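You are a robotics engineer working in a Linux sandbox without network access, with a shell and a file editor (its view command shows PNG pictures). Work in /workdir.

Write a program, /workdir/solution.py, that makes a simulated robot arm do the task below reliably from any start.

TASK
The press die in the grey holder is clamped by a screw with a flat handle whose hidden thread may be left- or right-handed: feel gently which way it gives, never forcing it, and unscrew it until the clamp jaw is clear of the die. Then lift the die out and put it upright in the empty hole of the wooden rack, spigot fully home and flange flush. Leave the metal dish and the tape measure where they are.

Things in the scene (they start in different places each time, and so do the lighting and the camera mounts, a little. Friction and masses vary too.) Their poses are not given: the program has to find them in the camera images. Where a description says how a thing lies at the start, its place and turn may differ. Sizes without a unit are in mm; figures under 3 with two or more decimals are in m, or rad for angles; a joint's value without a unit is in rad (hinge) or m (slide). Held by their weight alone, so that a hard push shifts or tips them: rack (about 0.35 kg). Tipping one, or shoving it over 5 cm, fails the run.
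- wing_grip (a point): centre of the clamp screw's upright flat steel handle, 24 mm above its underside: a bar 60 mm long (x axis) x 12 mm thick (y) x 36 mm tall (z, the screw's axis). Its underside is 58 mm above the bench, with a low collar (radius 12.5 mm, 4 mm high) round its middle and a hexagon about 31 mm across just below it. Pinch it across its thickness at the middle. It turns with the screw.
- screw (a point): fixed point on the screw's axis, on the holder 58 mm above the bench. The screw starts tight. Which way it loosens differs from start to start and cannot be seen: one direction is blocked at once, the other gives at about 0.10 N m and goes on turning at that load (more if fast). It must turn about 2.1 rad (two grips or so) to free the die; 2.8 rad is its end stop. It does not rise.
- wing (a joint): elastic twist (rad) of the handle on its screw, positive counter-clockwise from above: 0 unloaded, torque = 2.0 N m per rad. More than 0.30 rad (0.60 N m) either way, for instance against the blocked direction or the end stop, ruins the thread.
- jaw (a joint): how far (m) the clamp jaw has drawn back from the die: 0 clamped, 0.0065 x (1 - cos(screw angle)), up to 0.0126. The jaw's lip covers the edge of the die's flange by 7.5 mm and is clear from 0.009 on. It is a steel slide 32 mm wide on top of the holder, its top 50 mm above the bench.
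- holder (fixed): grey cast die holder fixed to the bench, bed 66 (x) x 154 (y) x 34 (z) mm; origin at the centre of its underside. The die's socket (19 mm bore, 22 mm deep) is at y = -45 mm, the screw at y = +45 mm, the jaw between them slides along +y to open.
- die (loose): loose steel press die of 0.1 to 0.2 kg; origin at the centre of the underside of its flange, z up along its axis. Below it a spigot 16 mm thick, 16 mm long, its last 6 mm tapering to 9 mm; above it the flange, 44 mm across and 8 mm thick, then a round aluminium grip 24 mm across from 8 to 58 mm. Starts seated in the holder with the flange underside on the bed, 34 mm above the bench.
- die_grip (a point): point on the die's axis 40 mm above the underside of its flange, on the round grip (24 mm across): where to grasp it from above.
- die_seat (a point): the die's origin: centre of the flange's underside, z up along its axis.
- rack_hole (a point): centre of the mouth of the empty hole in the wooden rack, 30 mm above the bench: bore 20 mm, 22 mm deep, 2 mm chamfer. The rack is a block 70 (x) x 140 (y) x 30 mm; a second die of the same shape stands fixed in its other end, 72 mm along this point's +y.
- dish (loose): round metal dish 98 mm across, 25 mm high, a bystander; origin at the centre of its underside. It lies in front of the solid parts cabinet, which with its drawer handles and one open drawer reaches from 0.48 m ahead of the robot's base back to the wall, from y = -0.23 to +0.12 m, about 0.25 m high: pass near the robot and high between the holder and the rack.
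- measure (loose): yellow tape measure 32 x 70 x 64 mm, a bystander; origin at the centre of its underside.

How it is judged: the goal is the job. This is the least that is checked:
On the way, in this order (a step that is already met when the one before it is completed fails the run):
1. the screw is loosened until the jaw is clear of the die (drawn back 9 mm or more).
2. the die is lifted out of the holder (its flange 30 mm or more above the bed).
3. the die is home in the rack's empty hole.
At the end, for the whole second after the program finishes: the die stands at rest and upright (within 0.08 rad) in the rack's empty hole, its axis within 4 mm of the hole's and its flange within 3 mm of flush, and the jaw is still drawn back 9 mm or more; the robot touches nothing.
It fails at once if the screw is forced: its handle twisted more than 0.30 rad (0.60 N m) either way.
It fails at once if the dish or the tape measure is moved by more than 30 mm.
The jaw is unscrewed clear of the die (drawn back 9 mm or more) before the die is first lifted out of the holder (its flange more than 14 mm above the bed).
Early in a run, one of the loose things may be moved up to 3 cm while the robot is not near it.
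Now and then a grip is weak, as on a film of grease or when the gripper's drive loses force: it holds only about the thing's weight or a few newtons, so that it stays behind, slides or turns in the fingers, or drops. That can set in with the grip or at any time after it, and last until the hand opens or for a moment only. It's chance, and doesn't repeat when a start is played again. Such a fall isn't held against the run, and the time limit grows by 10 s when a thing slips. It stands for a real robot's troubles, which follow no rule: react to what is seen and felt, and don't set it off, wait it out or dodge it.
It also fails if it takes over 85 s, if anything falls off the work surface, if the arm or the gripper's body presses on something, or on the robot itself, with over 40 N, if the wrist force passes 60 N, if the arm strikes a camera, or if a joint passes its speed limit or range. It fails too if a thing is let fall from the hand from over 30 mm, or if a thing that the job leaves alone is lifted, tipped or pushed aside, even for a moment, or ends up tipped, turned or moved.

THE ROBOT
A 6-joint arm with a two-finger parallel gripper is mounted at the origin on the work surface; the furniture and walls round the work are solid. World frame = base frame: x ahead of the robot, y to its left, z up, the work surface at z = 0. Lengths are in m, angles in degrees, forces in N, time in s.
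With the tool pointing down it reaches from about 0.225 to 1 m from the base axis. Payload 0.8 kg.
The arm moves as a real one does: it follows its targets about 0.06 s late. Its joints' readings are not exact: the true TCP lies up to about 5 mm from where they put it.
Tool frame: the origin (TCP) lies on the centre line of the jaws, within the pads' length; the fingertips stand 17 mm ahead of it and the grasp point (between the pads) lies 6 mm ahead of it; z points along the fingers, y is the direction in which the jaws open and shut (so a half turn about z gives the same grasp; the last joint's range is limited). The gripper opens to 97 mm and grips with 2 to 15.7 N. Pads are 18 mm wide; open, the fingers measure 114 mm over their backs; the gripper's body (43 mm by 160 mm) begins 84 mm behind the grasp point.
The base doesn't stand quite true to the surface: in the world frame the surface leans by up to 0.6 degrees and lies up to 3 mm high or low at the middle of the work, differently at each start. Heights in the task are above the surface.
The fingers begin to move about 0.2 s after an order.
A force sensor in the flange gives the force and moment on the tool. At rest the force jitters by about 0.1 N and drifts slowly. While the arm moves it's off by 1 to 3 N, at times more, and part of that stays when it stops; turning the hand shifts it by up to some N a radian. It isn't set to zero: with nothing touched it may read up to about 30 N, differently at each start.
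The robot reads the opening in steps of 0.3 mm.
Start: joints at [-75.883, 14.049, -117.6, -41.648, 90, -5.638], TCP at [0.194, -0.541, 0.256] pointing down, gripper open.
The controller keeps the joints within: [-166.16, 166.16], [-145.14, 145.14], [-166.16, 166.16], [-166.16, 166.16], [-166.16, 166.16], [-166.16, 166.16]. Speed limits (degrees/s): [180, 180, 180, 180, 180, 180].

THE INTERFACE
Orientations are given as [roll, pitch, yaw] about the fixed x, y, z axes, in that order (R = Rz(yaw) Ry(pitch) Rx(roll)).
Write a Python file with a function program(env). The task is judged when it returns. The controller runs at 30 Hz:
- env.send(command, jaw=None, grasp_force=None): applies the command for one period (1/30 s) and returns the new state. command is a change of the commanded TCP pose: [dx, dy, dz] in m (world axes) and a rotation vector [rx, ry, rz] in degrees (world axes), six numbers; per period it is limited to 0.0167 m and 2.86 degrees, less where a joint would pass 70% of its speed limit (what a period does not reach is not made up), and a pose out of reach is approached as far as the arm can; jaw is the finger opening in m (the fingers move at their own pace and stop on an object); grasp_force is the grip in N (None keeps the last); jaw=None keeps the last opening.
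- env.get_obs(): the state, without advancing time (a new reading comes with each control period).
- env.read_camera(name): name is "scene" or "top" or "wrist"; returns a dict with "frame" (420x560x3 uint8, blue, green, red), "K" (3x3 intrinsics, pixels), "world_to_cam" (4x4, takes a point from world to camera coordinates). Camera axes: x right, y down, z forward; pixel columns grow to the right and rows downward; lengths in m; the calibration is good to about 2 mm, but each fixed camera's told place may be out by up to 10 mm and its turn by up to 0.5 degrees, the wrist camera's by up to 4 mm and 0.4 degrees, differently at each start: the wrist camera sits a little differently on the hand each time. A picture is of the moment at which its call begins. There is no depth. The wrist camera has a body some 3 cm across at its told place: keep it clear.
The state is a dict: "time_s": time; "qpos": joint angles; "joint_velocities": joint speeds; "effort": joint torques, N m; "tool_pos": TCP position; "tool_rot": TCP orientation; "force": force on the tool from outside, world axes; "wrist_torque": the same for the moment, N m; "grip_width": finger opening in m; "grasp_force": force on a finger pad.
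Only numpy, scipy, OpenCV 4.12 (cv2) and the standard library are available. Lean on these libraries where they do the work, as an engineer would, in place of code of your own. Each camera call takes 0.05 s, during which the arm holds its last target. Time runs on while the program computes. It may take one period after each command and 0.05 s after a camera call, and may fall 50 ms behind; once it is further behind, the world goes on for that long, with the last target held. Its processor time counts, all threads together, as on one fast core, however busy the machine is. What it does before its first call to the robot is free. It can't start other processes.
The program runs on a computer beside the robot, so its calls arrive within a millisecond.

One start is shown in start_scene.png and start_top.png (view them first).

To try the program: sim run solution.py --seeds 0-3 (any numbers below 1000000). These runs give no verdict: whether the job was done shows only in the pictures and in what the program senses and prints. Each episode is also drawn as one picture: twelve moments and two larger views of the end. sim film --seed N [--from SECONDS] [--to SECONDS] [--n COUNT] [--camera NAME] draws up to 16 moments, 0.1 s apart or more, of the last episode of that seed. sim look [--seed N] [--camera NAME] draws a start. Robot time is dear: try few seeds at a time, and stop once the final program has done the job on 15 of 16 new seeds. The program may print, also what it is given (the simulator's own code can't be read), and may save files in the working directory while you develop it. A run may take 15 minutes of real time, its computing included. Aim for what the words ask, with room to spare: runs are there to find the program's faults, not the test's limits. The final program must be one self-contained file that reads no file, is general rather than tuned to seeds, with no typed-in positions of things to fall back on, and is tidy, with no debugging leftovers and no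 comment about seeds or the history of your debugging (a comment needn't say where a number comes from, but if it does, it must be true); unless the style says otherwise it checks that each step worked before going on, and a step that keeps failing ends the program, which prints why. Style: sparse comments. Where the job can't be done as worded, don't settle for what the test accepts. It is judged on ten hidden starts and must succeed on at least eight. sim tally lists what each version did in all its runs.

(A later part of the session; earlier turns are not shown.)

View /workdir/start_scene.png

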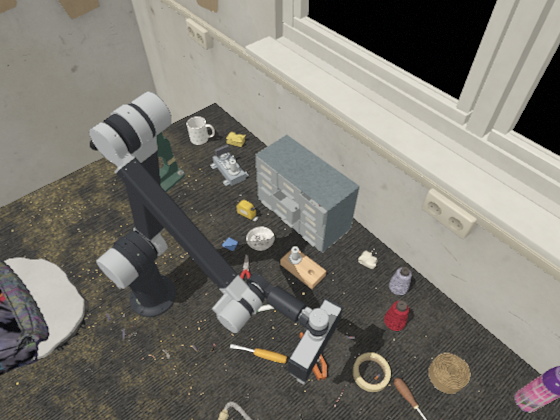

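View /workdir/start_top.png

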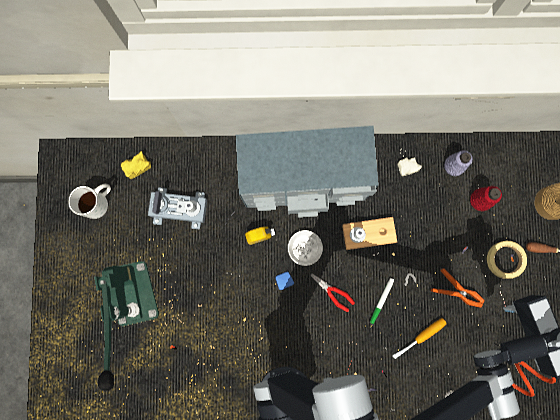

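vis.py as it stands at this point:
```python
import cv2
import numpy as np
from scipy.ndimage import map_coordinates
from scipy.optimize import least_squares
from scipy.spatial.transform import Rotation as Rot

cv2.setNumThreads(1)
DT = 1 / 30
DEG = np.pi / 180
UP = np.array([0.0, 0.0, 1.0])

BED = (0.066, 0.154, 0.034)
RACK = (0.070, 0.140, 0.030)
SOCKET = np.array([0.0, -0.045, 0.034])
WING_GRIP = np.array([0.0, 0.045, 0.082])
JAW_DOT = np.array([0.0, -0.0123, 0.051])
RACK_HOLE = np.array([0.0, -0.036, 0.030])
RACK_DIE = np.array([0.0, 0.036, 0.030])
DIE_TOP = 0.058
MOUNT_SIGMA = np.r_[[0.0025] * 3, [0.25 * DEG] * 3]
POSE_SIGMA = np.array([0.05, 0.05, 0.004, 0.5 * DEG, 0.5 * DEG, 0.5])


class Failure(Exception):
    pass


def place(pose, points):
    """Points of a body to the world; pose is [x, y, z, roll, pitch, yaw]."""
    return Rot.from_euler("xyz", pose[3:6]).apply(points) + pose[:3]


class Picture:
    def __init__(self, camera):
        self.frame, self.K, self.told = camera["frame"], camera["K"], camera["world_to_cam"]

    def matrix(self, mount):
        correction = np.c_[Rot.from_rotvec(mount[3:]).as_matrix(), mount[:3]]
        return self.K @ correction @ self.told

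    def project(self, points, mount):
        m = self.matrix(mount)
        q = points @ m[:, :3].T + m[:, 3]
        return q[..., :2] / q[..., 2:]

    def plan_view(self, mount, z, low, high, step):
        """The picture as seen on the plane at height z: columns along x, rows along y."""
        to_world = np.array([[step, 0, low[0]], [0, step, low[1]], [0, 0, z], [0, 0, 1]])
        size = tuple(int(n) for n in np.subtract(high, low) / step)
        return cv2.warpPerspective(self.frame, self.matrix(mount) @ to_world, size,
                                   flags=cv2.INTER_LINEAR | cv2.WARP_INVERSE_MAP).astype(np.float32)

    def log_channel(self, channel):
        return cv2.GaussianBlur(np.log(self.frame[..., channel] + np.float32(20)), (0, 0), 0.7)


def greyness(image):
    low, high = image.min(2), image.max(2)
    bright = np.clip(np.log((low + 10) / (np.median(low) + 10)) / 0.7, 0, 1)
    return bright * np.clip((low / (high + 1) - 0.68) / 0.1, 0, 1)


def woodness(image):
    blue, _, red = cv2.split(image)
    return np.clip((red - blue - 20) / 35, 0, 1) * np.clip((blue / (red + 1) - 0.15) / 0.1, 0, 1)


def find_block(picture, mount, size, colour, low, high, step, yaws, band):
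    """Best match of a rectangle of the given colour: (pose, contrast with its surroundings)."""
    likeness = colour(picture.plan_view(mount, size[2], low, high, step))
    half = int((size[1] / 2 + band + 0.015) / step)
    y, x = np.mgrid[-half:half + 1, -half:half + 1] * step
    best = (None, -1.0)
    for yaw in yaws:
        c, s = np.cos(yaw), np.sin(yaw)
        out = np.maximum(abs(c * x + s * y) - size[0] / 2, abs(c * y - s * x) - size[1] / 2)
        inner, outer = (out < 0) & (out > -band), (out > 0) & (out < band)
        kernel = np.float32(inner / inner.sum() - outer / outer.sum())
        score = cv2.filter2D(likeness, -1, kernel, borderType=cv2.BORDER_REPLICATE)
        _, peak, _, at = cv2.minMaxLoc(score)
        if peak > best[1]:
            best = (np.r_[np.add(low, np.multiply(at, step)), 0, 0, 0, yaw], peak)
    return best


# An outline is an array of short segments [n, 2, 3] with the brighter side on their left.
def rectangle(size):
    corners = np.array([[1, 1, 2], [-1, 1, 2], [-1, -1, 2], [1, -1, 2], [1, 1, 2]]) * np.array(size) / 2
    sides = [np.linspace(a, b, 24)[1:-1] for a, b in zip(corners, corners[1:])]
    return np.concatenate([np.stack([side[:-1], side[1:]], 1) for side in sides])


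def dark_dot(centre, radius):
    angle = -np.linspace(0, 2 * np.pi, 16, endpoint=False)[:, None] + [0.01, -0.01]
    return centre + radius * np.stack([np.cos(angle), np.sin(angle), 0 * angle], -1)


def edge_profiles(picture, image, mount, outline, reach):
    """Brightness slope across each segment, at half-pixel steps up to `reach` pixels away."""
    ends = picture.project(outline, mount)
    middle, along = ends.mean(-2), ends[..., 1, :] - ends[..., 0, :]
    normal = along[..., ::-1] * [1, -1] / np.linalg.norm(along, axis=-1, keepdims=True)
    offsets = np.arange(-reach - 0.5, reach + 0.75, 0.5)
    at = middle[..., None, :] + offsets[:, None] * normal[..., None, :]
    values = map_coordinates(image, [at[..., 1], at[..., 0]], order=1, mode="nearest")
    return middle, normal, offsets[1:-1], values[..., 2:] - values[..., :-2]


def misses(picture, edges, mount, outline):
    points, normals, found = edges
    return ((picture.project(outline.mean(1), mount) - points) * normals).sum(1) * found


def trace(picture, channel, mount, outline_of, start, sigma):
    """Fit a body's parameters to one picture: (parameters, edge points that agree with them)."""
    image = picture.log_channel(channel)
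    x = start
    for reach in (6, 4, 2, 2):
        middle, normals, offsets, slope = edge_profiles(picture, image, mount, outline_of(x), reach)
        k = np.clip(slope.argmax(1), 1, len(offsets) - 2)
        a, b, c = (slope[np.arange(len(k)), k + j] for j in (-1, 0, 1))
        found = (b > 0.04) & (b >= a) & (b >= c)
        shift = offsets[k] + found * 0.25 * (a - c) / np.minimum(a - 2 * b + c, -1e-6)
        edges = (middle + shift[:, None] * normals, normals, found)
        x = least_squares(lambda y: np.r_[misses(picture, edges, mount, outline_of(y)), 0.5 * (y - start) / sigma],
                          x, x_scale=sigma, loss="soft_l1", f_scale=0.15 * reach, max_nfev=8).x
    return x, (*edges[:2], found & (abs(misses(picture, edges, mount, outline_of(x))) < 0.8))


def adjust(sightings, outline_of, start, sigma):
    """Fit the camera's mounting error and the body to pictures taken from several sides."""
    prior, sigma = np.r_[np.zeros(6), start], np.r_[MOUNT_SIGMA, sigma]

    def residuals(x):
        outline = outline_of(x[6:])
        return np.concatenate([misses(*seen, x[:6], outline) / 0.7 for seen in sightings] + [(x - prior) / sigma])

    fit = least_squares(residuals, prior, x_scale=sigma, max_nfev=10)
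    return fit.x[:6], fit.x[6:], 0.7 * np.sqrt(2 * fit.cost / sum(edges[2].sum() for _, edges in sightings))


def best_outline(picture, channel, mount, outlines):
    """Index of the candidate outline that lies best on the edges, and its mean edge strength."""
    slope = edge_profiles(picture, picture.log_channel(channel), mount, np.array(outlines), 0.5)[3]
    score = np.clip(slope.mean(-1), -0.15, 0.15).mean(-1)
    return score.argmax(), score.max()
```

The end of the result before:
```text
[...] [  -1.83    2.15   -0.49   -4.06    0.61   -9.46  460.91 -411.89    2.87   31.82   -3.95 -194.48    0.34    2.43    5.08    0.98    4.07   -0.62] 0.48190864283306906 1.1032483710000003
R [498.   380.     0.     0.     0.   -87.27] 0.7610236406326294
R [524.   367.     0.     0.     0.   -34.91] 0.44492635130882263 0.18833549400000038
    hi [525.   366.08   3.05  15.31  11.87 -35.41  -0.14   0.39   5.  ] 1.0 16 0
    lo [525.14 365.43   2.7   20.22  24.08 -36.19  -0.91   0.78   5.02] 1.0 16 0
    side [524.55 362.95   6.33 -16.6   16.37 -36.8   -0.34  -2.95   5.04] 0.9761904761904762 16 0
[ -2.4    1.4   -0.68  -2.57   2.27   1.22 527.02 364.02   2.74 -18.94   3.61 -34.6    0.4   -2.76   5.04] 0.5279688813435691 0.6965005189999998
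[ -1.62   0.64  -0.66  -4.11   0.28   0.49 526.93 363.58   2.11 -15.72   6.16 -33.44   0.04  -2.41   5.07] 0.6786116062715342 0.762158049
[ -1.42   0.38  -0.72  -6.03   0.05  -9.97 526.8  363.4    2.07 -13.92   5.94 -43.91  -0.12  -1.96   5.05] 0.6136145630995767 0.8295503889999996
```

```bash
cd /workdir; python3 - <<'E'
s=open('vis.py').read()
s=s.replace('''    def log_channel(self, channel):
        return cv2.GaussianBlur(np.log(self.frame[..., channel] + np.float32(20)), (0, 0), 0.7)
''','''    def channel(self, index):
        return cv2.GaussianBlur(self.frame[..., index] + np.float32(20), (0, 0), 0.7)
''').replace('log_channel','channel')
s=s.replace("values[..., 2:] - values[..., :-2]","(values[..., 2:] - values[..., :-2]) / values.mean(-1, keepdims=True)")
s=s.replace('''camera["world_to_cam"]
''','''camera["world_to_cam"]
        self.eye = np.linalg.inv(self.told)[:3, 3]
''')
open('vis.py','w').write(s)
E
cat > ctl.py <<'E'


def placed(pose, *outlines):
    return place(pose, np.concatenate(outlines).reshape(-1, 3)).reshape(-1, 2, 3)


def holder_outline(x):
    """x is the pose followed by the jaw's travel."""
    return placed(x, rectangle(BED), dark_dot(SOCKET + DIE_TOP * UP, 0.005), dark_dot(JAW_DOT + [0, x[6], 0], 0.004))


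def rack_outline(x):
    return placed(x, rectangle(RACK), dark_dot(RACK_DIE + DIE_TOP * UP, 0.005))


def handle_outline(holder, angle, eye):
    centre = place(holder, WING_GRIP)
    along, across = Rot.from_euler("z", angle).as_matrix().T[:2]
    sides = []
    for side in (1, -1):
        rise = -0.022 if side * (eye - centre) @ across > 0.006 else 0.007
        line = centre + side * (0.006 * across + np.linspace(-0.022, 0.022, 17)[:, None] * along) + rise * UP
        sides.append(np.stack([line[:-1], line[1:]], 1))
    return np.concatenate(sides)


def down(yaw):
    return Rot.from_euler("xyz", [np.pi, 0, yaw])


def wrap(angle, period=2 * np.pi):
    return (angle + period / 2) % period - period / 2


class Arm:
    def __init__(self, env):
        self.env = env
        self.state = env.get_obs()
        self.target, self.turn = self.pos, self.rot
        self.yaw = self.state["tool_rot"][2] * DEG

    @property
    def pos(self):
        return np.array(self.state["tool_pos"])

    @property
    def rot(self):
        return Rot.from_euler("xyz", self.state["tool_rot"], degrees=True)

    @property
    def wrench(self):
        return np.r_[self.state["force"], self.state["wrist_torque"]]

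    def step(self, target=None, yaw=None, **gripper):
        target = self.target if target is None else np.array(target, float)
        self.yaw = self.yaw if yaw is None else yaw
        turn = down(self.yaw)
        self.state = self.env.send(np.r_[target - self.target, (turn * self.turn.inv()).as_rotvec(degrees=True)], **gripper)
        self.target, self.turn = target, turn

    def rest(self, seconds, **gripper):
        """Hold still; gives the mean wrench of the later half of the pause."""
        readings = []
        for _ in range(round(seconds / DT)):
            self.step(**gripper)
            readings.append(self.wrench)
        return np.mean(readings[len(readings) // 2:], 0)

    def move(self, target, yaw=None, speed=0.4, spin=80 * DEG, stop=None, **gripper):
        """Smooth straight move; gives False if `stop` cut it short."""
        start, start_yaw = self.target, self.yaw
        shift, swing = np.subtract(target, start), 0 if yaw is None else yaw - start_yaw
        length = np.linalg.norm(shift)
        seconds = max(1.5 * length / speed, 1.5 * abs(swing) / spin, np.sqrt(6 * length / 1.2), 0.2)
        for u in np.linspace(0, 1, int(seconds / DT) + 2)[1:]:
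            u = u * u * (3 - 2 * u)
            self.step(start + u * shift, start_yaw + u * swing, **gripper)
            if stop and stop():
                return False
        return True

    def settle(self, target):
        """Take out the servo's standing error."""
        self.rest(0.2)
        for _ in range(12):
            error = target - self.pos
            if np.linalg.norm(error) < 0.0003:
                break
            self.step(self.target + np.clip(0.2 * error, -0.001, 0.001))

    def look(self, name="wrist"):
        return Picture(self.env.read_camera(name))


class Job:
    def __init__(self, env):
        self.arm = Arm(env)
        self.mount = np.zeros(6)

    def survey(self):
        top = self.arm.look("top")
        found = [find_block(top, np.zeros(6), size, colour, (0.25, -0.6), (0.68, 0.6), 0.004,
                            np.arange(-90, 90, 5) * DEG, 0.03) for size, colour in ((BED, greyness), (RACK, woodness))]
        (self.holder, a), (self.rack, b) = found
        print('top', self.holder, a, self.rack, b)

    def travel(self, target, yaw, **options):
        arm = self.arm
        if arm.target[2] < 0.18:
            arm.move([*arm.target[:2], 0.185], **options)
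        if arm.target[1] * target[1] < 0:
            side = np.sign(target[1])
            arm.move([0.35, -0.2 * side, 0.2], 0, **options)
            arm.move([0.35, 0.2 * side, 0.2], 0, **options)
        arm.move(target, yaw, **options)

    def measure_holder(self):
        arm = self.arm
        stand = place(self.holder, [-0.058, 0, 0.18])
        sightings = []
        pose = self.holder
        for k, swing in enumerate((-55, -10, 35)):
            self.travel(stand, self.holder[5] + swing * DEG)
            arm.rest(0.3)
            picture = arm.look()
            pose, s = find_block(picture, self.mount, BED, greyness, pose[:2] - 0.13, pose[:2] + 0.13, 0.0015,
                                 pose[5] + np.arange(-9, 10, 1.5) * DEG, 0.006)
            x, edges = trace(picture, 0, self.mount, holder_outline, np.r_[pose, 0], np.r_[POSE_SIGMA, 0.002])
            print('view', x * 1000, s, edges[2][:84].mean(), edges[2][84:100].sum(), edges[2][100:].sum())
            sightings.append((picture, edges))
        self.mount, x, r = adjust(sightings, holder_outline, np.r_[pose, 0], np.r_[POSE_SIGMA, 0.002])
        print('adj', self.mount * 1000, x * 1000, r)
        self.holder = x[:6]
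        return picture

    def read_clamp(self, picture):
        travels = np.arange(-0.001, 0.014, 0.0002)
        k, a = best_outline(picture, 0, self.mount, [placed(self.holder, dark_dot(JAW_DOT + [0, t, 0], 0.004)) for t in travels])
        angles = self.holder[5] + np.arange(-90, 90, 0.5) * DEG
        j, b = best_outline(picture, 0, self.mount, [handle_outline(self.holder, t, picture.eye) for t in angles])
        print('clamp', travels[k], a, (angles[j] - self.holder[5]) / DEG, b)
        return travels[k], angles[j]

    def run(self):
        arm = self.arm
        self.survey()
        travel, angle = self.read_clamp(self.measure_holder())
        grip = place(self.holder, WING_GRIP) + 0.006 * UP
        arm.move(grip + 0.04 * UP, angle, jaw=0.04)
        arm.move(grip, speed=0.1)
        arm.settle(grip)
        zero = arm.rest(0.3)
        arm.rest(1.0, jaw=0, grasp_force=15)
        print('closed', arm.state['time_s'], arm.rest(0.3) - zero, arm.state['grip_width'], arm.state['grasp_force'])
        zero = arm.rest(0.3)
        loads = []
        for d in (1, -1):
            arm.move(arm.target, angle + d * 7 * DEG, spin=12 * DEG, stop=lambda: abs(arm.wrench[5] - zero[5]) > 0.3)
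            loads.append(arm.rest(0.4) - zero)
            print('probe', d, loads[-1], arm.state['grip_width'])
            arm.move(arm.target, angle, spin=20 * DEG)
            print('back', arm.rest(0.4) - zero)
        d = 1 if abs(loads[0][5]) < abs(loads[1][5]) else -1
        end = angle + d * 2.4
        end = np.clip(end, (arm.state['qpos'][0] - 150) * DEG, (arm.state['qpos'][0] + 150) * DEG)
        if grip[1] < 0:
            end = min(end, 50 * DEG)
        arm.move(arm.target, end, spin=45 * DEG, stop=lambda: abs(arm.wrench[5] - zero[5]) > 0.45 or np.linalg.norm((arm.wrench - zero)[:3]) > 25)
        arm.rest(0.3)
        arm.rest(0.7, jaw=0.04)
        arm.move(grip + 0.05 * UP)
        arm.move(place(self.holder, [-0.065, 0.03, 0.18]), self.holder[5])
        arm.rest(0.3)
        self.read_clamp(arm.look())


def program(env):
    Job(env).run()
E
cat > wrap.py <<'E'

import pickle as _pk, time as _tm, traceback as _tb
np.set_printoptions(precision=3,suppress=True,linewidth=200)
class _Rec:
    def __init__(s,e): s.e=e; s.log=[]; s.pics=[]; s.o=None
    def get_obs(s): s.o=s.e.get_obs(); return s.o
    def send(s,c,**k): s.o=s.e.send(c,**k); s.log.append(dict(s.o,cmd=np.array(c),k=k)); return s.o
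    def read_camera(s,n): c=s.e.read_camera(n); s.pics.append((n,c,s.o)); return c
_program=program
def program(env):
    r=_Rec(env)
    try: _program(r)
    except Exception: print(_tb.format_exc())
    finally:
        f='d/r_%d.pk'%(_tm.time()*1000); print(f); _pk.dump((r.log,r.pics),open(f,'wb'))
E
cat vis.py ctl.py wrap.py > dev.py; sim run dev.py --seeds 1-2
```

```text
seed 1: ran (21.33 s, 0.05 s of it while the program computed)
  peaks (forces smoothed over 0.04 s; joint_speed as a share of its limit): {'wrist_N': 15.95, 'joint_speed': 0.46}
  printed:
    top [ 0.45  -0.4    0.     0.     0.    -0.262] 0.7232193946838379 [ 0.498  0.38   0.     0.     0.    -0.087] 0.7610236406326294
    view [ 461.289 -408.482    3.826    0.839    2.085 -180.705   -0.196] 0.506416916847229 0.8928571428571429 16 16
    view [ 458.894 -408.811    3.216   -0.734    3.845 -180.843   -0.065] 0.5167014598846436 0.8333333333333334 16 16
    view [ 457.295 -410.785    3.109   -3.484    5.592 -181.297   -0.212] 0.5161309242248535 0.7380952380952381 16 15
    adj [-1.227  1.653 -0.489 -3.931 -2.131 -0.263] [ 460.468 -411.607    2.328   -3.245    1.54  -180.764   -0.113] 0.20379572405192894
    clamp 0.0 0.108444676 0.0 0.09200281
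    closed 7.2833 [ 4.475 -7.639 -5.688 -1.457 -0.784  0.01 ] 0.012110000000000001 14.96986672282219
    probe 1 [-0.174 -0.63  -0.545 -0.241  0.012 -0.188] 0.012110000000000001
    back [ 0.084 -0.731 -0.599 -0.148 -0.12   0.037]
    probe -1 [ 0.579  0.109 -0.082  0.123 -0.108  0.121] 0.012110000000000001
    back [-0.06   0.101  0.405  0.082  0.039 -0.106]
    clamp 0.009399999999999999 0.100056924 63.0 0.10414831
    d/r_1799217351208.pk
seed 2: ran (24.18 s, 0.07 s of it while the program computed)
  peaks (forces smoothed over 0.04 s; joint_speed as a share of its limit): {'wrist_N': 33.06, 'joint_speed': 0.51}
  printed:
    top [0.514 0.34  0.    0.    0.    0.   ] 0.6651989817619324 [ 0.458 -0.332  0.     0.     0.    -0.262] 0.7857828140258789
    view [498.743 340.862   4.745  11.687   0.335 -25.743  -0.76 ] 0.4807335138320923 0.8214285714285714 16 13
    view [498.474 337.406   3.475   6.808  -0.286 -25.263  -0.593] 0.5994327664375305 0.9285714285714286 16 14
    view [500.775 334.913   3.574   5.781  -3.485 -25.537  -0.468] 0.5529751777648926 0.6785714285714286 16 14
    adj [ 1.851  2.17  -0.377 -6.562  0.672 -0.156] [502.822 338.865   2.55    8.255  -6.429 -26.079  -0.509] 0.2860213144187089
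    clamp -0.0006000000000000001 0.1455242 0.0 0.10121328
    closed 9.8667 [  4.983   1.903 -11.222   0.522  -1.069   0.   ] 0.012110000000000001 14.985733777284622
    probe 1 [ 0.085 -0.742 -3.149 -0.126 -0.052 -0.176] 0.012110000000000001
    back [ 0.612  0.144 -3.499  0.091 -0.011  0.062]
    probe -1 [ 1.373  1.628 -4.368  0.321 -0.154  0.12 ] 0.012110000000000001
    back [ 1.092  0.941 -3.97   0.133 -0.162 -0.097]
    clamp 0.0086 0.13617332 66.0 0.14777517
    d/r_1799217358254.pk
seed 1 drawn, picture: /workdir/pics/film_6_1.png
seed 2 drawn, picture: /workdir/pics/film_6_2.png
2 run
```

```bash
cd /workdir; cat > lg.py <<'E'
import pickle,sys,glob,numpy as np
np.set_printoptions(precision=3,suppress=True,linewidth=220)
f=sorted(glob.glob('d/r_*'))[int(sys.argv[1])] if not sys.argv[1].startswith('d/') else sys.argv[1]
log,pics=pickle.load(open(f,'rb'))
t0,t1,k=float(sys.argv[2]),float(sys.argv[3]),int(sys.argv[4])
L=[o for o in log if t0<=o['time_s']<=t1]
z=L[0]
for o in L[::k]:
    print('%.2f'%o['time_s'],'%7.1f %7.1f %6.1f'%tuple(o['tool_pos']*1000),'yaw%7.1f'%o['tool_rot'][2],'F %6.1f %6.1f %6.1f'%tuple(o['force']-z['force']),'T %6.2f %6.2f %6.3f'%tuple(o['wrist_torque']-z['wrist_torque']),'w %.1f g %.1f'%(o['grip_width']*1e3,o['grasp_force']))
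E
python3 lg.py -2 5.9 17.5 4; echo; python3 lg.py -1 8.5 20 4
```

```text
5.92   468.5  -366.9   89.6 yaw  -10.4 F    0.0    0.0    0.0 T   0.00   0.00  0.000 w 40.1 g 0.0
6.05   468.5  -366.9   89.6 yaw  -10.4 F    0.1    0.4    0.1 T   0.00   0.00 -0.003 w 40.1 g 0.0
6.18   468.5  -366.9   90.3 yaw  -10.4 F   -0.2    0.3   -0.1 T   0.01  -0.00 -0.001 w 40.1 g 0.0
6.32   468.6  -367.0   91.2 yaw  -10.4 F   -0.5    0.6   -0.7 T   0.00   0.00  0.001 w 40.1 g 0.0
6.45   468.6  -367.0   91.5 yaw  -10.4 F   -0.3    0.6   -0.5 T   0.01   0.01 -0.006 w 40.1 g 0.0
6.58   468.6  -367.0   91.6 yaw  -10.4 F   -0.2    0.5   -0.4 T   0.02   0.00 -0.005 w 30.8 g 0.0
6.72   468.2  -367.8   91.8 yaw  -10.4 F    1.7   -9.4   -5.4 T  -1.55  -0.45  0.012 w 12.1 g 7.3
6.85   468.1  -367.8   91.8 yaw  -10.4 F    4.2   -7.0   -5.8 T  -1.42  -0.80  0.006 w 12.1 g 15.0
6.98   468.1  -367.8   91.7 yaw  -10.4 F    4.2   -7.1   -6.0 T  -1.46  -0.78  0.016 w 12.1 g 15.0
7.12   468.1  -367.8   91.7 yaw  -10.4 F    4.1   -7.0   -5.8 T  -1.45  -0.78  0.010 w 12.1 g 15.0
7.25   468.1  -367.8   91.8 yaw  -10.4 F    4.1   -7.0   -5.8 T  -1.45  -0.79  0.017 w 12.1 g 15.0
7.38   468.2  -367.8   91.8 yaw  -10.4 F    4.3   -6.9   -5.8 T  -1.44  -0.78  0.011 w 12.1 g 15.0
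7.52   468.1  -367.8   91.7 yaw  -10.4 F    4.2   -7.1   -5.8 T  -1.45  -0.78  0.014 w 12.1 g 15.0
7.65   468.1  -367.8   91.7 yaw  -10.4 F    4.3   -7.1   -5.9 T  -1.45  -0.79  0.019 w 12.1 g 15.0
7.78   468.2  -367.8   91.8 yaw  -10.4 F    4.2   -7.2   -6.0 T  -1.45  -0.78  0.011 w 12.1 g 15.0
7.92   468.1  -367.8   91.7 yaw  -10.4 F    4.2   -7.1   -5.9 T  -1.46  -0.78  0.011 w 12.1 g 15.0
8.05   468.2  -367.8   91.8 yaw  -10.2 F    3.9   -6.7   -5.9 T  -1.45  -0.79  0.008 w 12.1 g 15.0
8.18   468.1  -367.8   91.7 yaw   -9.3 F    4.3   -7.0   -5.7 T  -1.46  -0.77 -0.036 w 12.1 g 15.0
8.32   468.1  -367.8   91.7 yaw   -7.9 F    3.5   -7.3   -5.7 T  -1.47  -0.73 -0.092 w 12.1 g 15.0
8.45   468.1  -367.8   91.8 yaw   -6.4 F    4.1   -7.0   -6.2 T  -1.52  -0.71 -0.115 w 12.1 g 15.0
8.58   468.1  -367.9   91.8 yaw   -5.0 F    3.8   -7.4   -6.3 T  -1.62  -0.73 -0.151 w 12.1 g 15.0
8.72   468.1  -367.9   91.8 yaw   -4.0 F    3.7   -7.9   -6.5 T  -1.70  -0.74 -0.166 w 12.1 g 15.0
8.85   468.1  -367.9   91.8 yaw   -3.7 F    4.2   -7.7   -6.4 T  -1.69  -0.77 -0.186 w 12.1 g 15.0
8.98   468.1  -367.9   91.8 yaw   -3.7 F    3.9   -7.6   -6.4 T  -1.69  -0.77 -0.178 w 12.1 g 15.0
9.12   468.1  -367.9   91.8 yaw   -3.7 F    4.0   -7.8   -6.3 T  -1.68  -0.77 -0.175 w 12.1 g 15.0
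9.25   468.1  -367.9   91.7 yaw   -3.7 F    4.2   -7.6   -6.4 T  -1.69  -0.77 -0.175 w 12.1 g 15.0
9.38   468.1  -367.9   91.7 yaw   -4.8 F    3.5   -8.1   -6.6 T  -1.68  -0.81 -0.131 w 12.1 g 15.0
9.52   468.1  -367.8   91.7 yaw   -7.2 F    4.3   -7.9   -6.4 T  -1.65  -0.86 -0.045 w 12.1 g 15.0
9.65   468.1  -367.8   91.8 yaw   -9.4 F    4.8   -8.4   -6.5 T  -1.63  -0.91  0.034 w 12.1 g 15.0
9.78   468.1  -367.8   91.7 yaw  -10.3 F    4.6   -8.0   -6.3 T  -1.61  -0.91  0.055 w 12.1 g 15.0
9.92   468.1  -367.8   91.7 yaw  -10.3 F    4.3   -8.1   -6.4 T  -1.59  -0.90  0.044 w 12.1 g 15.0
10.05   468.1  -367.8   91.8 yaw  -10.3 F    4.3   -7.8   -6.3 T  -1.59  -0.91  0.058 w 12.1 g 15.0
10.18   468.1  -367.8   91.7 yaw  -10.4 F    4.4   -7.7   -6.1 T  -1.60  -0.90  0.054 w 12.1 g 15.0
10.32   468.1  -367.8   91.7 yaw  -10.9 F    4.8   -8.1   -6.4 T  -1.56  -0.91  0.065 w 12.1 g 15.0
10.45   468.2  -367.8   91.8 yaw  -12.0 F    4.7   -7.3   -5.5 T  -1.47  -0.90  0.091 w 12.1 g 15.0
10.58   468.2  -367.8   91.7 yaw  -13.4 F    4.7   -6.9   -6.1 T  -1.40  -0.89  0.135 w 12.1 g 15.0
10.72   468.2  -367.8   91.7 yaw  -14.9 F    4.3   -7.4   -5.7 T  -1.38  -0.88  0.128 w 12.1 g 15.0
10.85   468.2  -367.7   91.7 yaw  -16.3 F    4.4   -6.6   -5.5 T  -1.34  -0.89  0.139 w 12.1 g 15.0
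10.98   468.2  -367.7   91.7 yaw  -17.1 F    4.7   -7.1   -5.7 T  -1.33  -0.88  0.120 w 12.1 g 15.0
11.12   468.2  -367.8   91.8 yaw  -17.3 F    4.7   -7.0   -5.8 T  -1.32  -0.89  0.128 w 12.1 g 15.0
11.25   468.2  -367.7   91.7 yaw  -17.3 F    4.7   -6.9   -5.8 T  -1.32  -0.89  0.143 w 12.1 g 15.0
11.38   468.2  -367.8   91.7 yaw  -17.3 F    4.9   -7.0   -5.9 T  -1.33  -0.88  0.134 w 12.1 g 15.0
11.52   468.2  -367.8   91.7 yaw  -17.3 F    4.8   -7.2   -5.9 T  -1.33  -0.89  0.120 w 12.1 g 15.0
11.65   468.2  -367.8   91.7 yaw  -15.6 F    4.3   -7.6   -5.7 T  -1.33  -0.84  0.064 w 12.1 g 15.0
11.78   468.1  -367.8   91.7 yaw  -13.1 F    4.5   -6.9   -6.0 T  -1.34  -0.79 -0.040 w 12.1 g 15.0
11.92   468.1  -367.8   91.7 yaw  -11.2 F    4.0   -6.7   -5.4 T  -1.36  -0.76 -0.089 w 12.1 g 15.0
12.05   468.1  -367.8   91.7 yaw  -10.6 F    4.1   -7.1   -5.4 T  -1.37  -0.74 -0.087 w 12.1 g 15.0
12.18   468.1  -367.8   91.7 yaw  -10.6 F    4.1   -7.1   -5.5 T  -1.36  -0.75 -0.085 w 12.1 g 15.0
12.32   468.1  -367.8   91.7 yaw  -10.6 F    4.1   -7.0   -5.3 T  -1.38  -0.74 -0.087 w 12.1 g 15.0
12.45   468.1  -367.8   91.7 yaw  -10.6 F    4.2   -7.1   -5.2 T  -1.37  -0.75 -0.098 w 12.1 g 15.0
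12.58   468.1  -367.8   91.7 yaw  -11.1 F    4.2   -6.6   -5.4 T  -1.37  -0.77 -0.073 w 12.1 g 15.0
12.72   468.1  -367.8   91.7 yaw  -12.3 F    3.6   -7.2   -4.9 T  -1.36  -0.78 -0.029 w 12.1 g 15.0
12.85   468.2  -367.8   91.7 yaw  -14.1 F    4.6   -6.7   -5.5 T  -1.35  -0.83  0.039 w 12.1 g 15.0
12.98   468.2  -367.8   91.8 yaw  -16.4 F    4.9   -7.9   -5.5 T  -1.34  -0.87  0.123 w 12.1 g 15.0
13.12   468.2  -367.7   91.8 yaw  -19.3 F    4.5   -6.6   -5.4 T  -1.30  -0.90  0.142 w 12.1 g 15.0
13.25   468.2  -367.7   91.7 yaw  -22.7 F    5.2   -6.2   -4.9 T  -1.22  -0.86  0.156 w 12.1 g 15.0
13.38   468.2  -367.7   91.8 yaw  -26.5 F    4.3   -6.7   -5.4 T  -1.17  -0.88  0.151 w 12.1 g 15.0
13.52   468.2  -367.7   91.8 yaw  -30.7 F    4.5   -7.2   -5.2 T  -1.10  -0.92  0.170 w 12.1 g 15.0
13.65   468.2  -367.7   91.7 yaw  -35.2 F    5.0   -7.1   -5.1 T  -1.01  -0.91  0.176 w 12.1 g 15.0
13.78   468.2  -367.7   91.7 yaw  -40.1 F    4.3   -7.7   -4.7 T  -0.96  -0.97  0.195 w 12.1 g 15.0
13.92   468.3  -367.6   91.7 yaw  -45.3 F    4.1   -7.3   -4.3 T  -0.88  -1.00  0.208 w 12.1 g 15.0
14.05   468.3  -367.6   91.8 yaw  -50.7 F    4.8   -8.1   -3.8 T  -0.84  -1.11  0.229 w 12.1 g 15.0
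14.18   468.3  -367.6   91.7 yaw  -56.3 F    6.2   -8.1   -3.5 T  -0.78  -1.16  0.244 w 12.1 g 15.0
14.32   468.3  -367.6   91.7 yaw  -62.0 F    4.5   -7.6   -4.7 T  -0.77  -1.28  0.260 w 12.1 g 15.0
14.45   468.4  -367.5   91.8 yaw  -67.9 F    3.1   -8.3   -5.5 T  -0.97  -1.23  0.274 w 12.1 g 15.0
14.58   468.4  -367.4   91.8 yaw  -73.8 F    3.8   -9.1   -5.8 T  -1.05  -1.34  0.310 w 12.1 g 15.0
14.72   468.5  -367.4   91.8 yaw  -79.8 F    4.0  -10.6   -5.6 T  -1.12  -1.43  0.326 w 12.1 g 15.0
14.85   468.5  -367.4   91.8 yaw  -85.7 F    4.0  -10.6   -5.4 T  -1.18  -1.53  0.350 w 12.1 g 15.0
14.98   468.6  -367.4   91.8 yaw  -91.7 F    4.3  -12.1   -6.1 T  -1.27  -1.64  0.374 w 12.1 g 15.0
15.12   468.6  -367.4   91.8 yaw  -97.5 F    2.8  -11.6   -7.8 T  -1.23  -1.61  0.381 w 12.1 g 15.0
15.25   468.7  -367.4   91.8 yaw -103.2 F    3.2  -11.7   -8.9 T  -1.31  -1.70  0.409 w 12.1 g 15.0
15.38   468.7  -367.4   91.8 yaw -108.8 F    4.1  -13.0   -8.6 T  -1.41  -1.81  0.425 w 12.1 g 15.0
15.52   468.7  -367.4   91.8 yaw -114.1 F    3.2  -12.0   -9.0 T  -1.47  -1.91  0.432 w 12.1 g 15.0
15.65   468.8  -367.4   91.8 yaw -119.2 F    2.4  -12.3  -10.2 T  -1.46  -1.88  0.452 w 12.1 g 15.0
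15.78   468.8  -367.4   91.9 yaw -124.0 F    2.9  -12.6  -11.2 T  -1.53  -1.97  0.455 w 12.1 g 15.0
15.92   468.9  -367.5   91.9 yaw -128.5 F    2.7  -12.1  -11.0 T  -1.51  -1.94  0.466 w 12.1 g 15.0
16.05   468.9  -367.5   91.9 yaw -130.1 F    2.0  -12.5  -10.8 T  -1.52  -1.96  0.458 w 12.1 g 15.0
16.18   468.9  -367.5   91.9 yaw -130.1 F    2.1  -12.5  -10.7 T  -1.54  -1.96  0.457 w 12.1 g 15.0
16.32   468.9  -367.5   91.9 yaw -130.1 F    2.1  -12.4  -10.6 T  -1.53  -1.96  0.458 w 12.1 g 15.0
16.45   468.7  -367.2   91.8 yaw -130.1 F   -3.4   -5.8   -2.0 T  -0.24  -0.78  0.383 w 13.5 g 1.7
16.58   468.3  -366.9   91.4 yaw -130.2 F   -6.9   -4.6   -0.4 T  -0.01  -0.18  0.339 w 30.4 g 0.0
16.72   468.3  -366.9   91.4 yaw -130.2 F   -7.0   -4.4   -0.2 T  -0.00  -0.17  0.347 w 39.4 g 0.0
16.85   468.3  -366.9   91.4 yaw -130.2 F   -7.1   -4.6   -0.2 T  -0.01  -0.18  0.346 w 39.8 g 0.0
16.98   468.3  -366.8   91.7 yaw -130.2 F   -7.0   -5.0    0.0 T  -0.02  -0.18  0.339 w 40.1 g 0.0
17.12   467.0  -365.7   99.8 yaw -130.2 F   -6.7   -4.4   -1.6 T   0.01  -0.17  0.345 w 40.1 g 0.0
17.25   467.8  -366.4  120.2 yaw -130.2 F   -7.0   -4.7   -1.4 T  -0.00  -0.18  0.348 w 40.1 g 0.0
17.38   468.5  -367.0  138.1 yaw -130.2 F   -7.2   -4.9   -1.6 T  -0.00  -0.18  0.338 w 40.1 g 0.0

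8.50   503.7   382.9   90.8 yaw   -1.5 F    0.0    0.0    0.0 T   0.00   0.00  0.000 w 40.1 g 0.0
8.63   503.5   383.1   90.8 yaw   -1.5 F   -0.3   -0.2    0.0 T  -0.00  -0.01 -0.006 w 40.1 g 0.0
8.77   503.0   382.8   90.5 yaw   -1.5 F   -0.3   -0.2   -0.5 T  -0.01  -0.01  0.000 w 40.1 g 0.0
8.90   503.0   382.7   90.4 yaw   -1.5 F    0.2   -0.1   -0.3 T   0.01  -0.00  0.008 w 40.1 g 0.0
9.03   502.9   382.7   90.4 yaw   -1.5 F   -0.2   -0.1   -0.3 T   0.00   0.01  0.004 w 40.1 g 0.0
9.17   502.9   382.8   90.4 yaw   -1.5 F   -0.0   -0.1   -0.1 T   0.01   0.00 -0.006 w 30.8 g 0.0
9.30   503.0   382.5   90.4 yaw   -1.5 F   -0.6   -5.2    2.3 T  -0.64   0.24 -0.007 w 12.1 g 8.0
9.43   502.9   382.4   90.4 yaw   -1.5 F    0.9   -0.7   -1.7 T  -0.02  -0.22  0.005 w 12.1 g 15.0
9.57   502.9   382.4   90.4 yaw   -1.5 F    1.4   -0.6   -4.2 T   0.05  -0.34  0.000 w 12.1 g 15.0
9.70   502.9   382.3   90.5 yaw   -1.5 F    2.1   -0.2   -6.3 T   0.15  -0.46  0.001 w 12.1 g 15.0
9.83   502.8   382.3   90.5 yaw   -1.5 F    3.9    0.9   -8.7 T   0.37  -0.83  0.008 w 12.1 g 15.0
9.97   502.7   382.3   90.6 yaw   -1.5 F    4.6    1.4  -10.7 T   0.47  -0.99  0.008 w 12.1 g 15.0
10.10   502.7   382.3   90.6 yaw   -1.5 F    4.9    1.8  -11.6 T   0.53  -1.07  0.003 w 12.1 g 15.0
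10.23   502.7   382.2   90.6 yaw   -1.5 F    5.0    1.7  -11.5 T   0.53  -1.08  0.011 w 12.1 g 15.0
10.37   502.7   382.3   90.6 yaw   -1.5 F    5.0    1.8  -11.4 T   0.53  -1.07  0.001 w 12.1 g 15.0
10.50   502.7   382.3   90.6 yaw   -1.5 F    5.1    1.7  -11.5 T   0.52  -1.06  0.012 w 12.1 g 15.0
10.63   502.7   382.3   90.6 yaw   -1.4 F    5.1    1.8  -12.1 T   0.52  -1.08  0.003 w 12.1 g 15.0
10.77   502.8   382.2   90.6 yaw   -0.4 F    5.5    1.6  -11.6 T   0.49  -1.08 -0.040 w 12.1 g 15.0
10.90   502.7   382.2   90.6 yaw    1.0 F    5.4    1.3  -11.1 T   0.47  -1.10 -0.080 w 12.1 g 15.0
11.03   502.8   382.2   90.6 yaw    2.5 F    5.1    1.0  -11.4 T   0.42  -1.09 -0.105 w 12.1 g 15.0
11.17   502.8   382.2   90.5 yaw    3.9 F    4.6    1.4  -11.0 T   0.36  -1.03 -0.138 w 12.1 g 15.0
11.30   502.8   382.1   90.5 yaw    4.9 F    4.5    1.0  -10.5 T   0.31  -1.01 -0.156 w 12.1 g 15.0
11.43   502.8   382.1   90.6 yaw    5.3 F    4.5    0.8  -10.6 T   0.29  -1.01 -0.175 w 12.1 g 15.0
11.57   502.8   382.1   90.6 yaw    5.4 F    5.0    0.9  -14.6 T   0.41  -1.11 -0.170 w 12.1 g 15.0
11.70   502.8   382.1   90.6 yaw    5.4 F    5.2    1.0  -14.6 T   0.40  -1.12 -0.185 w 12.1 g 15.0
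11.83   502.7   382.1   90.6 yaw    5.4 F    5.3    0.9  -14.5 T   0.40  -1.12 -0.170 w 12.1 g 15.0
11.97   502.7   382.1   90.6 yaw    4.2 F    5.5    1.6  -14.1 T   0.43  -1.10 -0.118 w 12.1 g 15.0
12.10   502.7   382.1   90.6 yaw    1.8 F    5.4    1.8  -15.2 T   0.51  -1.08 -0.043 w 12.1 g 15.0
12.23   502.7   382.2   90.6 yaw   -0.4 F    6.2    1.4  -14.6 T   0.58  -1.06  0.043 w 12.1 g 15.0
12.37   502.7   382.2   90.6 yaw   -1.2 F    5.5    2.1  -15.0 T   0.61  -1.08  0.067 w 12.1 g 15.0
12.50   502.7   382.2   90.6 yaw   -1.3 F    5.6    1.8  -15.0 T   0.62  -1.08  0.068 w 12.1 g 15.0
12.63   502.7   382.2   90.6 yaw   -1.3 F    5.7    1.8  -14.9 T   0.62  -1.08  0.064 w 12.1 g 15.0
12.77   502.7   382.2   90.6 yaw   -1.3 F    5.7    2.1  -14.8 T   0.62  -1.07  0.064 w 12.1 g 15.0
12.90   502.7   382.2   90.6 yaw   -1.8 F    5.3    2.4  -15.0 T   0.66  -1.07  0.080 w 12.1 g 15.0
13.03   502.7   382.2   90.6 yaw   -2.9 F    5.5    2.9  -15.3 T   0.74  -1.06  0.107 w 12.1 g 15.0
13.17   502.7   382.3   90.6 yaw   -4.4 F    5.7    2.7  -14.8 T   0.74  -1.12  0.116 w 12.1 g 15.0
13.30   502.7   382.3   90.6 yaw   -5.9 F    5.6    3.5  -15.1 T   0.78  -1.16  0.120 w 12.1 g 15.0
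13.43   502.7   382.3   90.6 yaw   -7.2 F    5.7    2.9  -15.7 T   0.82  -1.18  0.120 w 12.1 g 15.0
13.57   502.7   382.3   90.6 yaw   -8.1 F    5.6    3.5  -15.7 T   0.83  -1.22  0.120 w 12.1 g 15.0
13.70   502.6   382.3   90.6 yaw   -8.3 F    6.2    3.3  -15.9 T   0.85  -1.22  0.125 w 12.1 g 15.0
13.83   502.7   382.3   90.6 yaw   -8.3 F    6.3    3.5  -15.6 T   0.85  -1.22  0.123 w 12.1 g 15.0
13.97   502.6   382.3   90.6 yaw   -8.3 F    6.4    3.4  -15.6 T   0.85  -1.22  0.118 w 12.1 g 15.0
14.10   502.7   382.3   90.6 yaw   -8.2 F    6.6    3.2  -15.7 T   0.85  -1.22  0.114 w 12.1 g 15.0
14.23   502.7   382.3   90.6 yaw   -6.5 F    6.0    3.3  -15.9 T   0.81  -1.24  0.065 w 12.1 g 15.0
14.37   502.7   382.3   90.6 yaw   -4.1 F    6.6    2.5  -15.7 T   0.74  -1.25 -0.033 w 12.1 g 15.0
14.50   502.7   382.3   90.6 yaw   -2.1 F    6.1    2.2  -15.6 T   0.70  -1.25 -0.093 w 12.1 g 15.0
14.63   502.7   382.2   90.6 yaw   -1.6 F    6.1    2.6  -15.2 T   0.67  -1.22 -0.092 w 12.1 g 15.0
14.77   502.7   382.2   90.6 yaw   -1.6 F    6.1    2.6  -15.4 T   0.65  -1.23 -0.089 w 12.1 g 15.0
14.90   502.7   382.2   90.6 yaw   -1.6 F    6.1    2.7  -15.3 T   0.66  -1.23 -0.097 w 12.1 g 15.0
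15.03   502.7   382.2   90.6 yaw   -1.6 F    6.1    2.6  -15.3 T   0.65  -1.24 -0.089 w 12.1 g 15.0
15.17   502.7   382.2   90.6 yaw   -2.1 F    5.5    2.8  -15.5 T   0.67  -1.23 -0.078 w 12.1 g 15.0
15.30   502.7   382.3   90.6 yaw   -3.5 F    5.9    3.0  -15.3 T   0.71  -1.21 -0.017 w 12.1 g 15.0
15.43   502.7   382.3   90.6 yaw   -5.6 F    6.0    2.9  -15.1 T   0.75  -1.20  0.059 w 12.1 g 15.0
15.57   502.7   382.3   90.6 yaw   -8.3 F    5.8    3.7  -15.0 T   0.83  -1.21  0.124 w 12.1 g 15.0
15.70   502.6   382.4   90.6 yaw  -11.6 F    6.6    3.8  -15.4 T   0.96  -1.29  0.143 w 12.1 g 15.1
15.83   502.6   382.4   90.6 yaw  -15.4 F    7.0    4.5  -16.1 T   1.03  -1.42  0.162 w 12.1 g 15.1
15.97   502.6   382.4   90.7 yaw  -19.7 F    7.9    3.8  -16.1 T   1.09  -1.44  0.163 w 12.1 g 15.0
16.10   502.6   382.5   90.7 yaw  -24.4 F    7.5    5.5  -16.7 T   1.15  -1.59  0.169 w 12.1 g 15.0
16.23   502.6   382.5   90.7 yaw  -29.4 F    9.4    4.6  -17.1 T   1.29  -1.72  0.186 w 12.1 g 15.0
16.37   502.6   382.6   90.7 yaw  -34.8 F    9.6    5.7  -17.4 T   1.37  -1.90  0.184 w 12.1 g 15.0
16.50   502.7   382.6   90.7 yaw  -40.3 F   10.8    5.9  -18.7 T   1.47  -2.06  0.205 w 12.1 g 15.0
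16.63   502.7   382.7   90.7 yaw  -46.1 F   10.6    7.4  -19.2 T   1.60  -2.27  0.214 w 12.1 g 15.0
16.77   502.7   382.7   90.8 yaw  -52.0 F   11.5    7.1  -19.7 T   1.71  -2.47  0.217 w 12.1 g 14.9
16.90   502.7   382.7   90.8 yaw  -57.9 F   12.8    7.5  -18.7 T   1.81  -2.70  0.227 w 12.1 g 14.9
17.03   502.8   382.8   90.8 yaw  -63.9 F   15.5    8.3  -22.4 T   1.97  -2.95  0.239 w 12.1 g 14.9
17.17   502.8   382.8   90.8 yaw  -69.8 F   14.4    9.0  -22.3 T   2.00  -3.20  0.242 w 12.1 g 14.9
17.30   502.9   382.8   90.9 yaw  -75.6 F   16.9    9.5  -22.2 T   1.99  -3.44  0.253 w 12.1 g 14.9
17.43   503.0   382.7   90.9 yaw  -81.3 F   17.7    9.4  -23.8 T   1.94  -3.67  0.247 w 12.1 g 14.9
17.57   503.0   382.7   90.9 yaw  -86.7 F   19.4    9.8  -23.6 T   2.00  -3.90  0.263 w 12.1 g 14.9
17.70   503.1   382.7   91.0 yaw  -91.9 F   18.7    7.8  -24.2 T   1.68  -3.87  0.260 w 12.1 g 14.9
17.83   503.1   382.7   91.0 yaw  -96.8 F   19.8    8.9  -24.3 T   1.71  -4.04  0.267 w 12.1 g 14.9
17.97   503.2   382.7   91.0 yaw -101.3 F   19.2    7.3  -22.7 T   1.43  -4.05  0.258 w 12.1 g 14.9
18.10   503.3   382.7   91.0 yaw -105.4 F   19.4    7.5  -23.9 T   1.35  -4.05  0.265 w 12.1 g 14.9
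18.23   503.4   382.6   91.1 yaw -108.9 F   18.9    6.1  -21.4 T   1.14  -3.85  0.246 w 12.1 g 15.0
18.37   503.4   382.6   91.1 yaw -112.0 F   18.6    6.1  -21.2 T   1.14  -3.92  0.251 w 12.1 g 15.0
18.50   503.4   382.5   91.1 yaw -114.4 F   18.0    6.3  -20.6 T   0.96  -3.76  0.245 w 12.1 g 15.0
18.63   503.4   382.5   91.1 yaw -116.2 F   18.0    5.6  -20.5 T   0.97  -3.80  0.247 w 12.1 g 15.0
18.77   503.5   382.5   91.1 yaw -117.3 F   18.4    5.6  -20.3 T   0.96  -3.80  0.238 w 12.1 g 15.0
18.90   503.5   382.5   91.1 yaw -117.6 F   18.1    5.7  -20.4 T   0.96  -3.80  0.230 w 12.1 g 15.0
19.03   503.5   382.5   91.1 yaw -117.6 F   18.1    5.7  -20.1 T   0.95  -3.80  0.239 w 12.1 g 15.0
19.17   503.5   382.5   91.1 yaw -117.6 F   18.0    5.6  -20.1 T   0.95  -3.80  0.237 w 12.1 g 15.0
19.30   503.4   382.5   91.1 yaw -117.6 F   18.2    5.7  -20.3 T   0.95  -3.80  0.232 w 12.1 g 15.0
19.43   502.8   382.5   92.4 yaw -117.6 F   -1.3   -2.5   -0.9 T  -0.54  -0.25  0.098 w 21.1 g 0.0
19.57   502.7   382.6   92.9 yaw -117.7 F   -1.2   -2.6   -0.6 T  -0.54  -0.27  0.107 w 37.4 g 0.0
19.70   502.6   382.5   92.8 yaw -117.8 F   -1.2   -2.8   -0.5 T  -0.55  -0.28  0.104 w 39.8 g 0.0
19.83   502.6   382.5   92.8 yaw -117.8 F   -1.2   -2.7   -0.5 T  -0.55  -0.27  0.107 w 40.1 g 0.0
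19.97   501.2   381.7   92.9 yaw -117.8 F   -1.0   -2.4   -2.0 T  -0.55  -0.27  0.098 w 40.1 g 0.0
```

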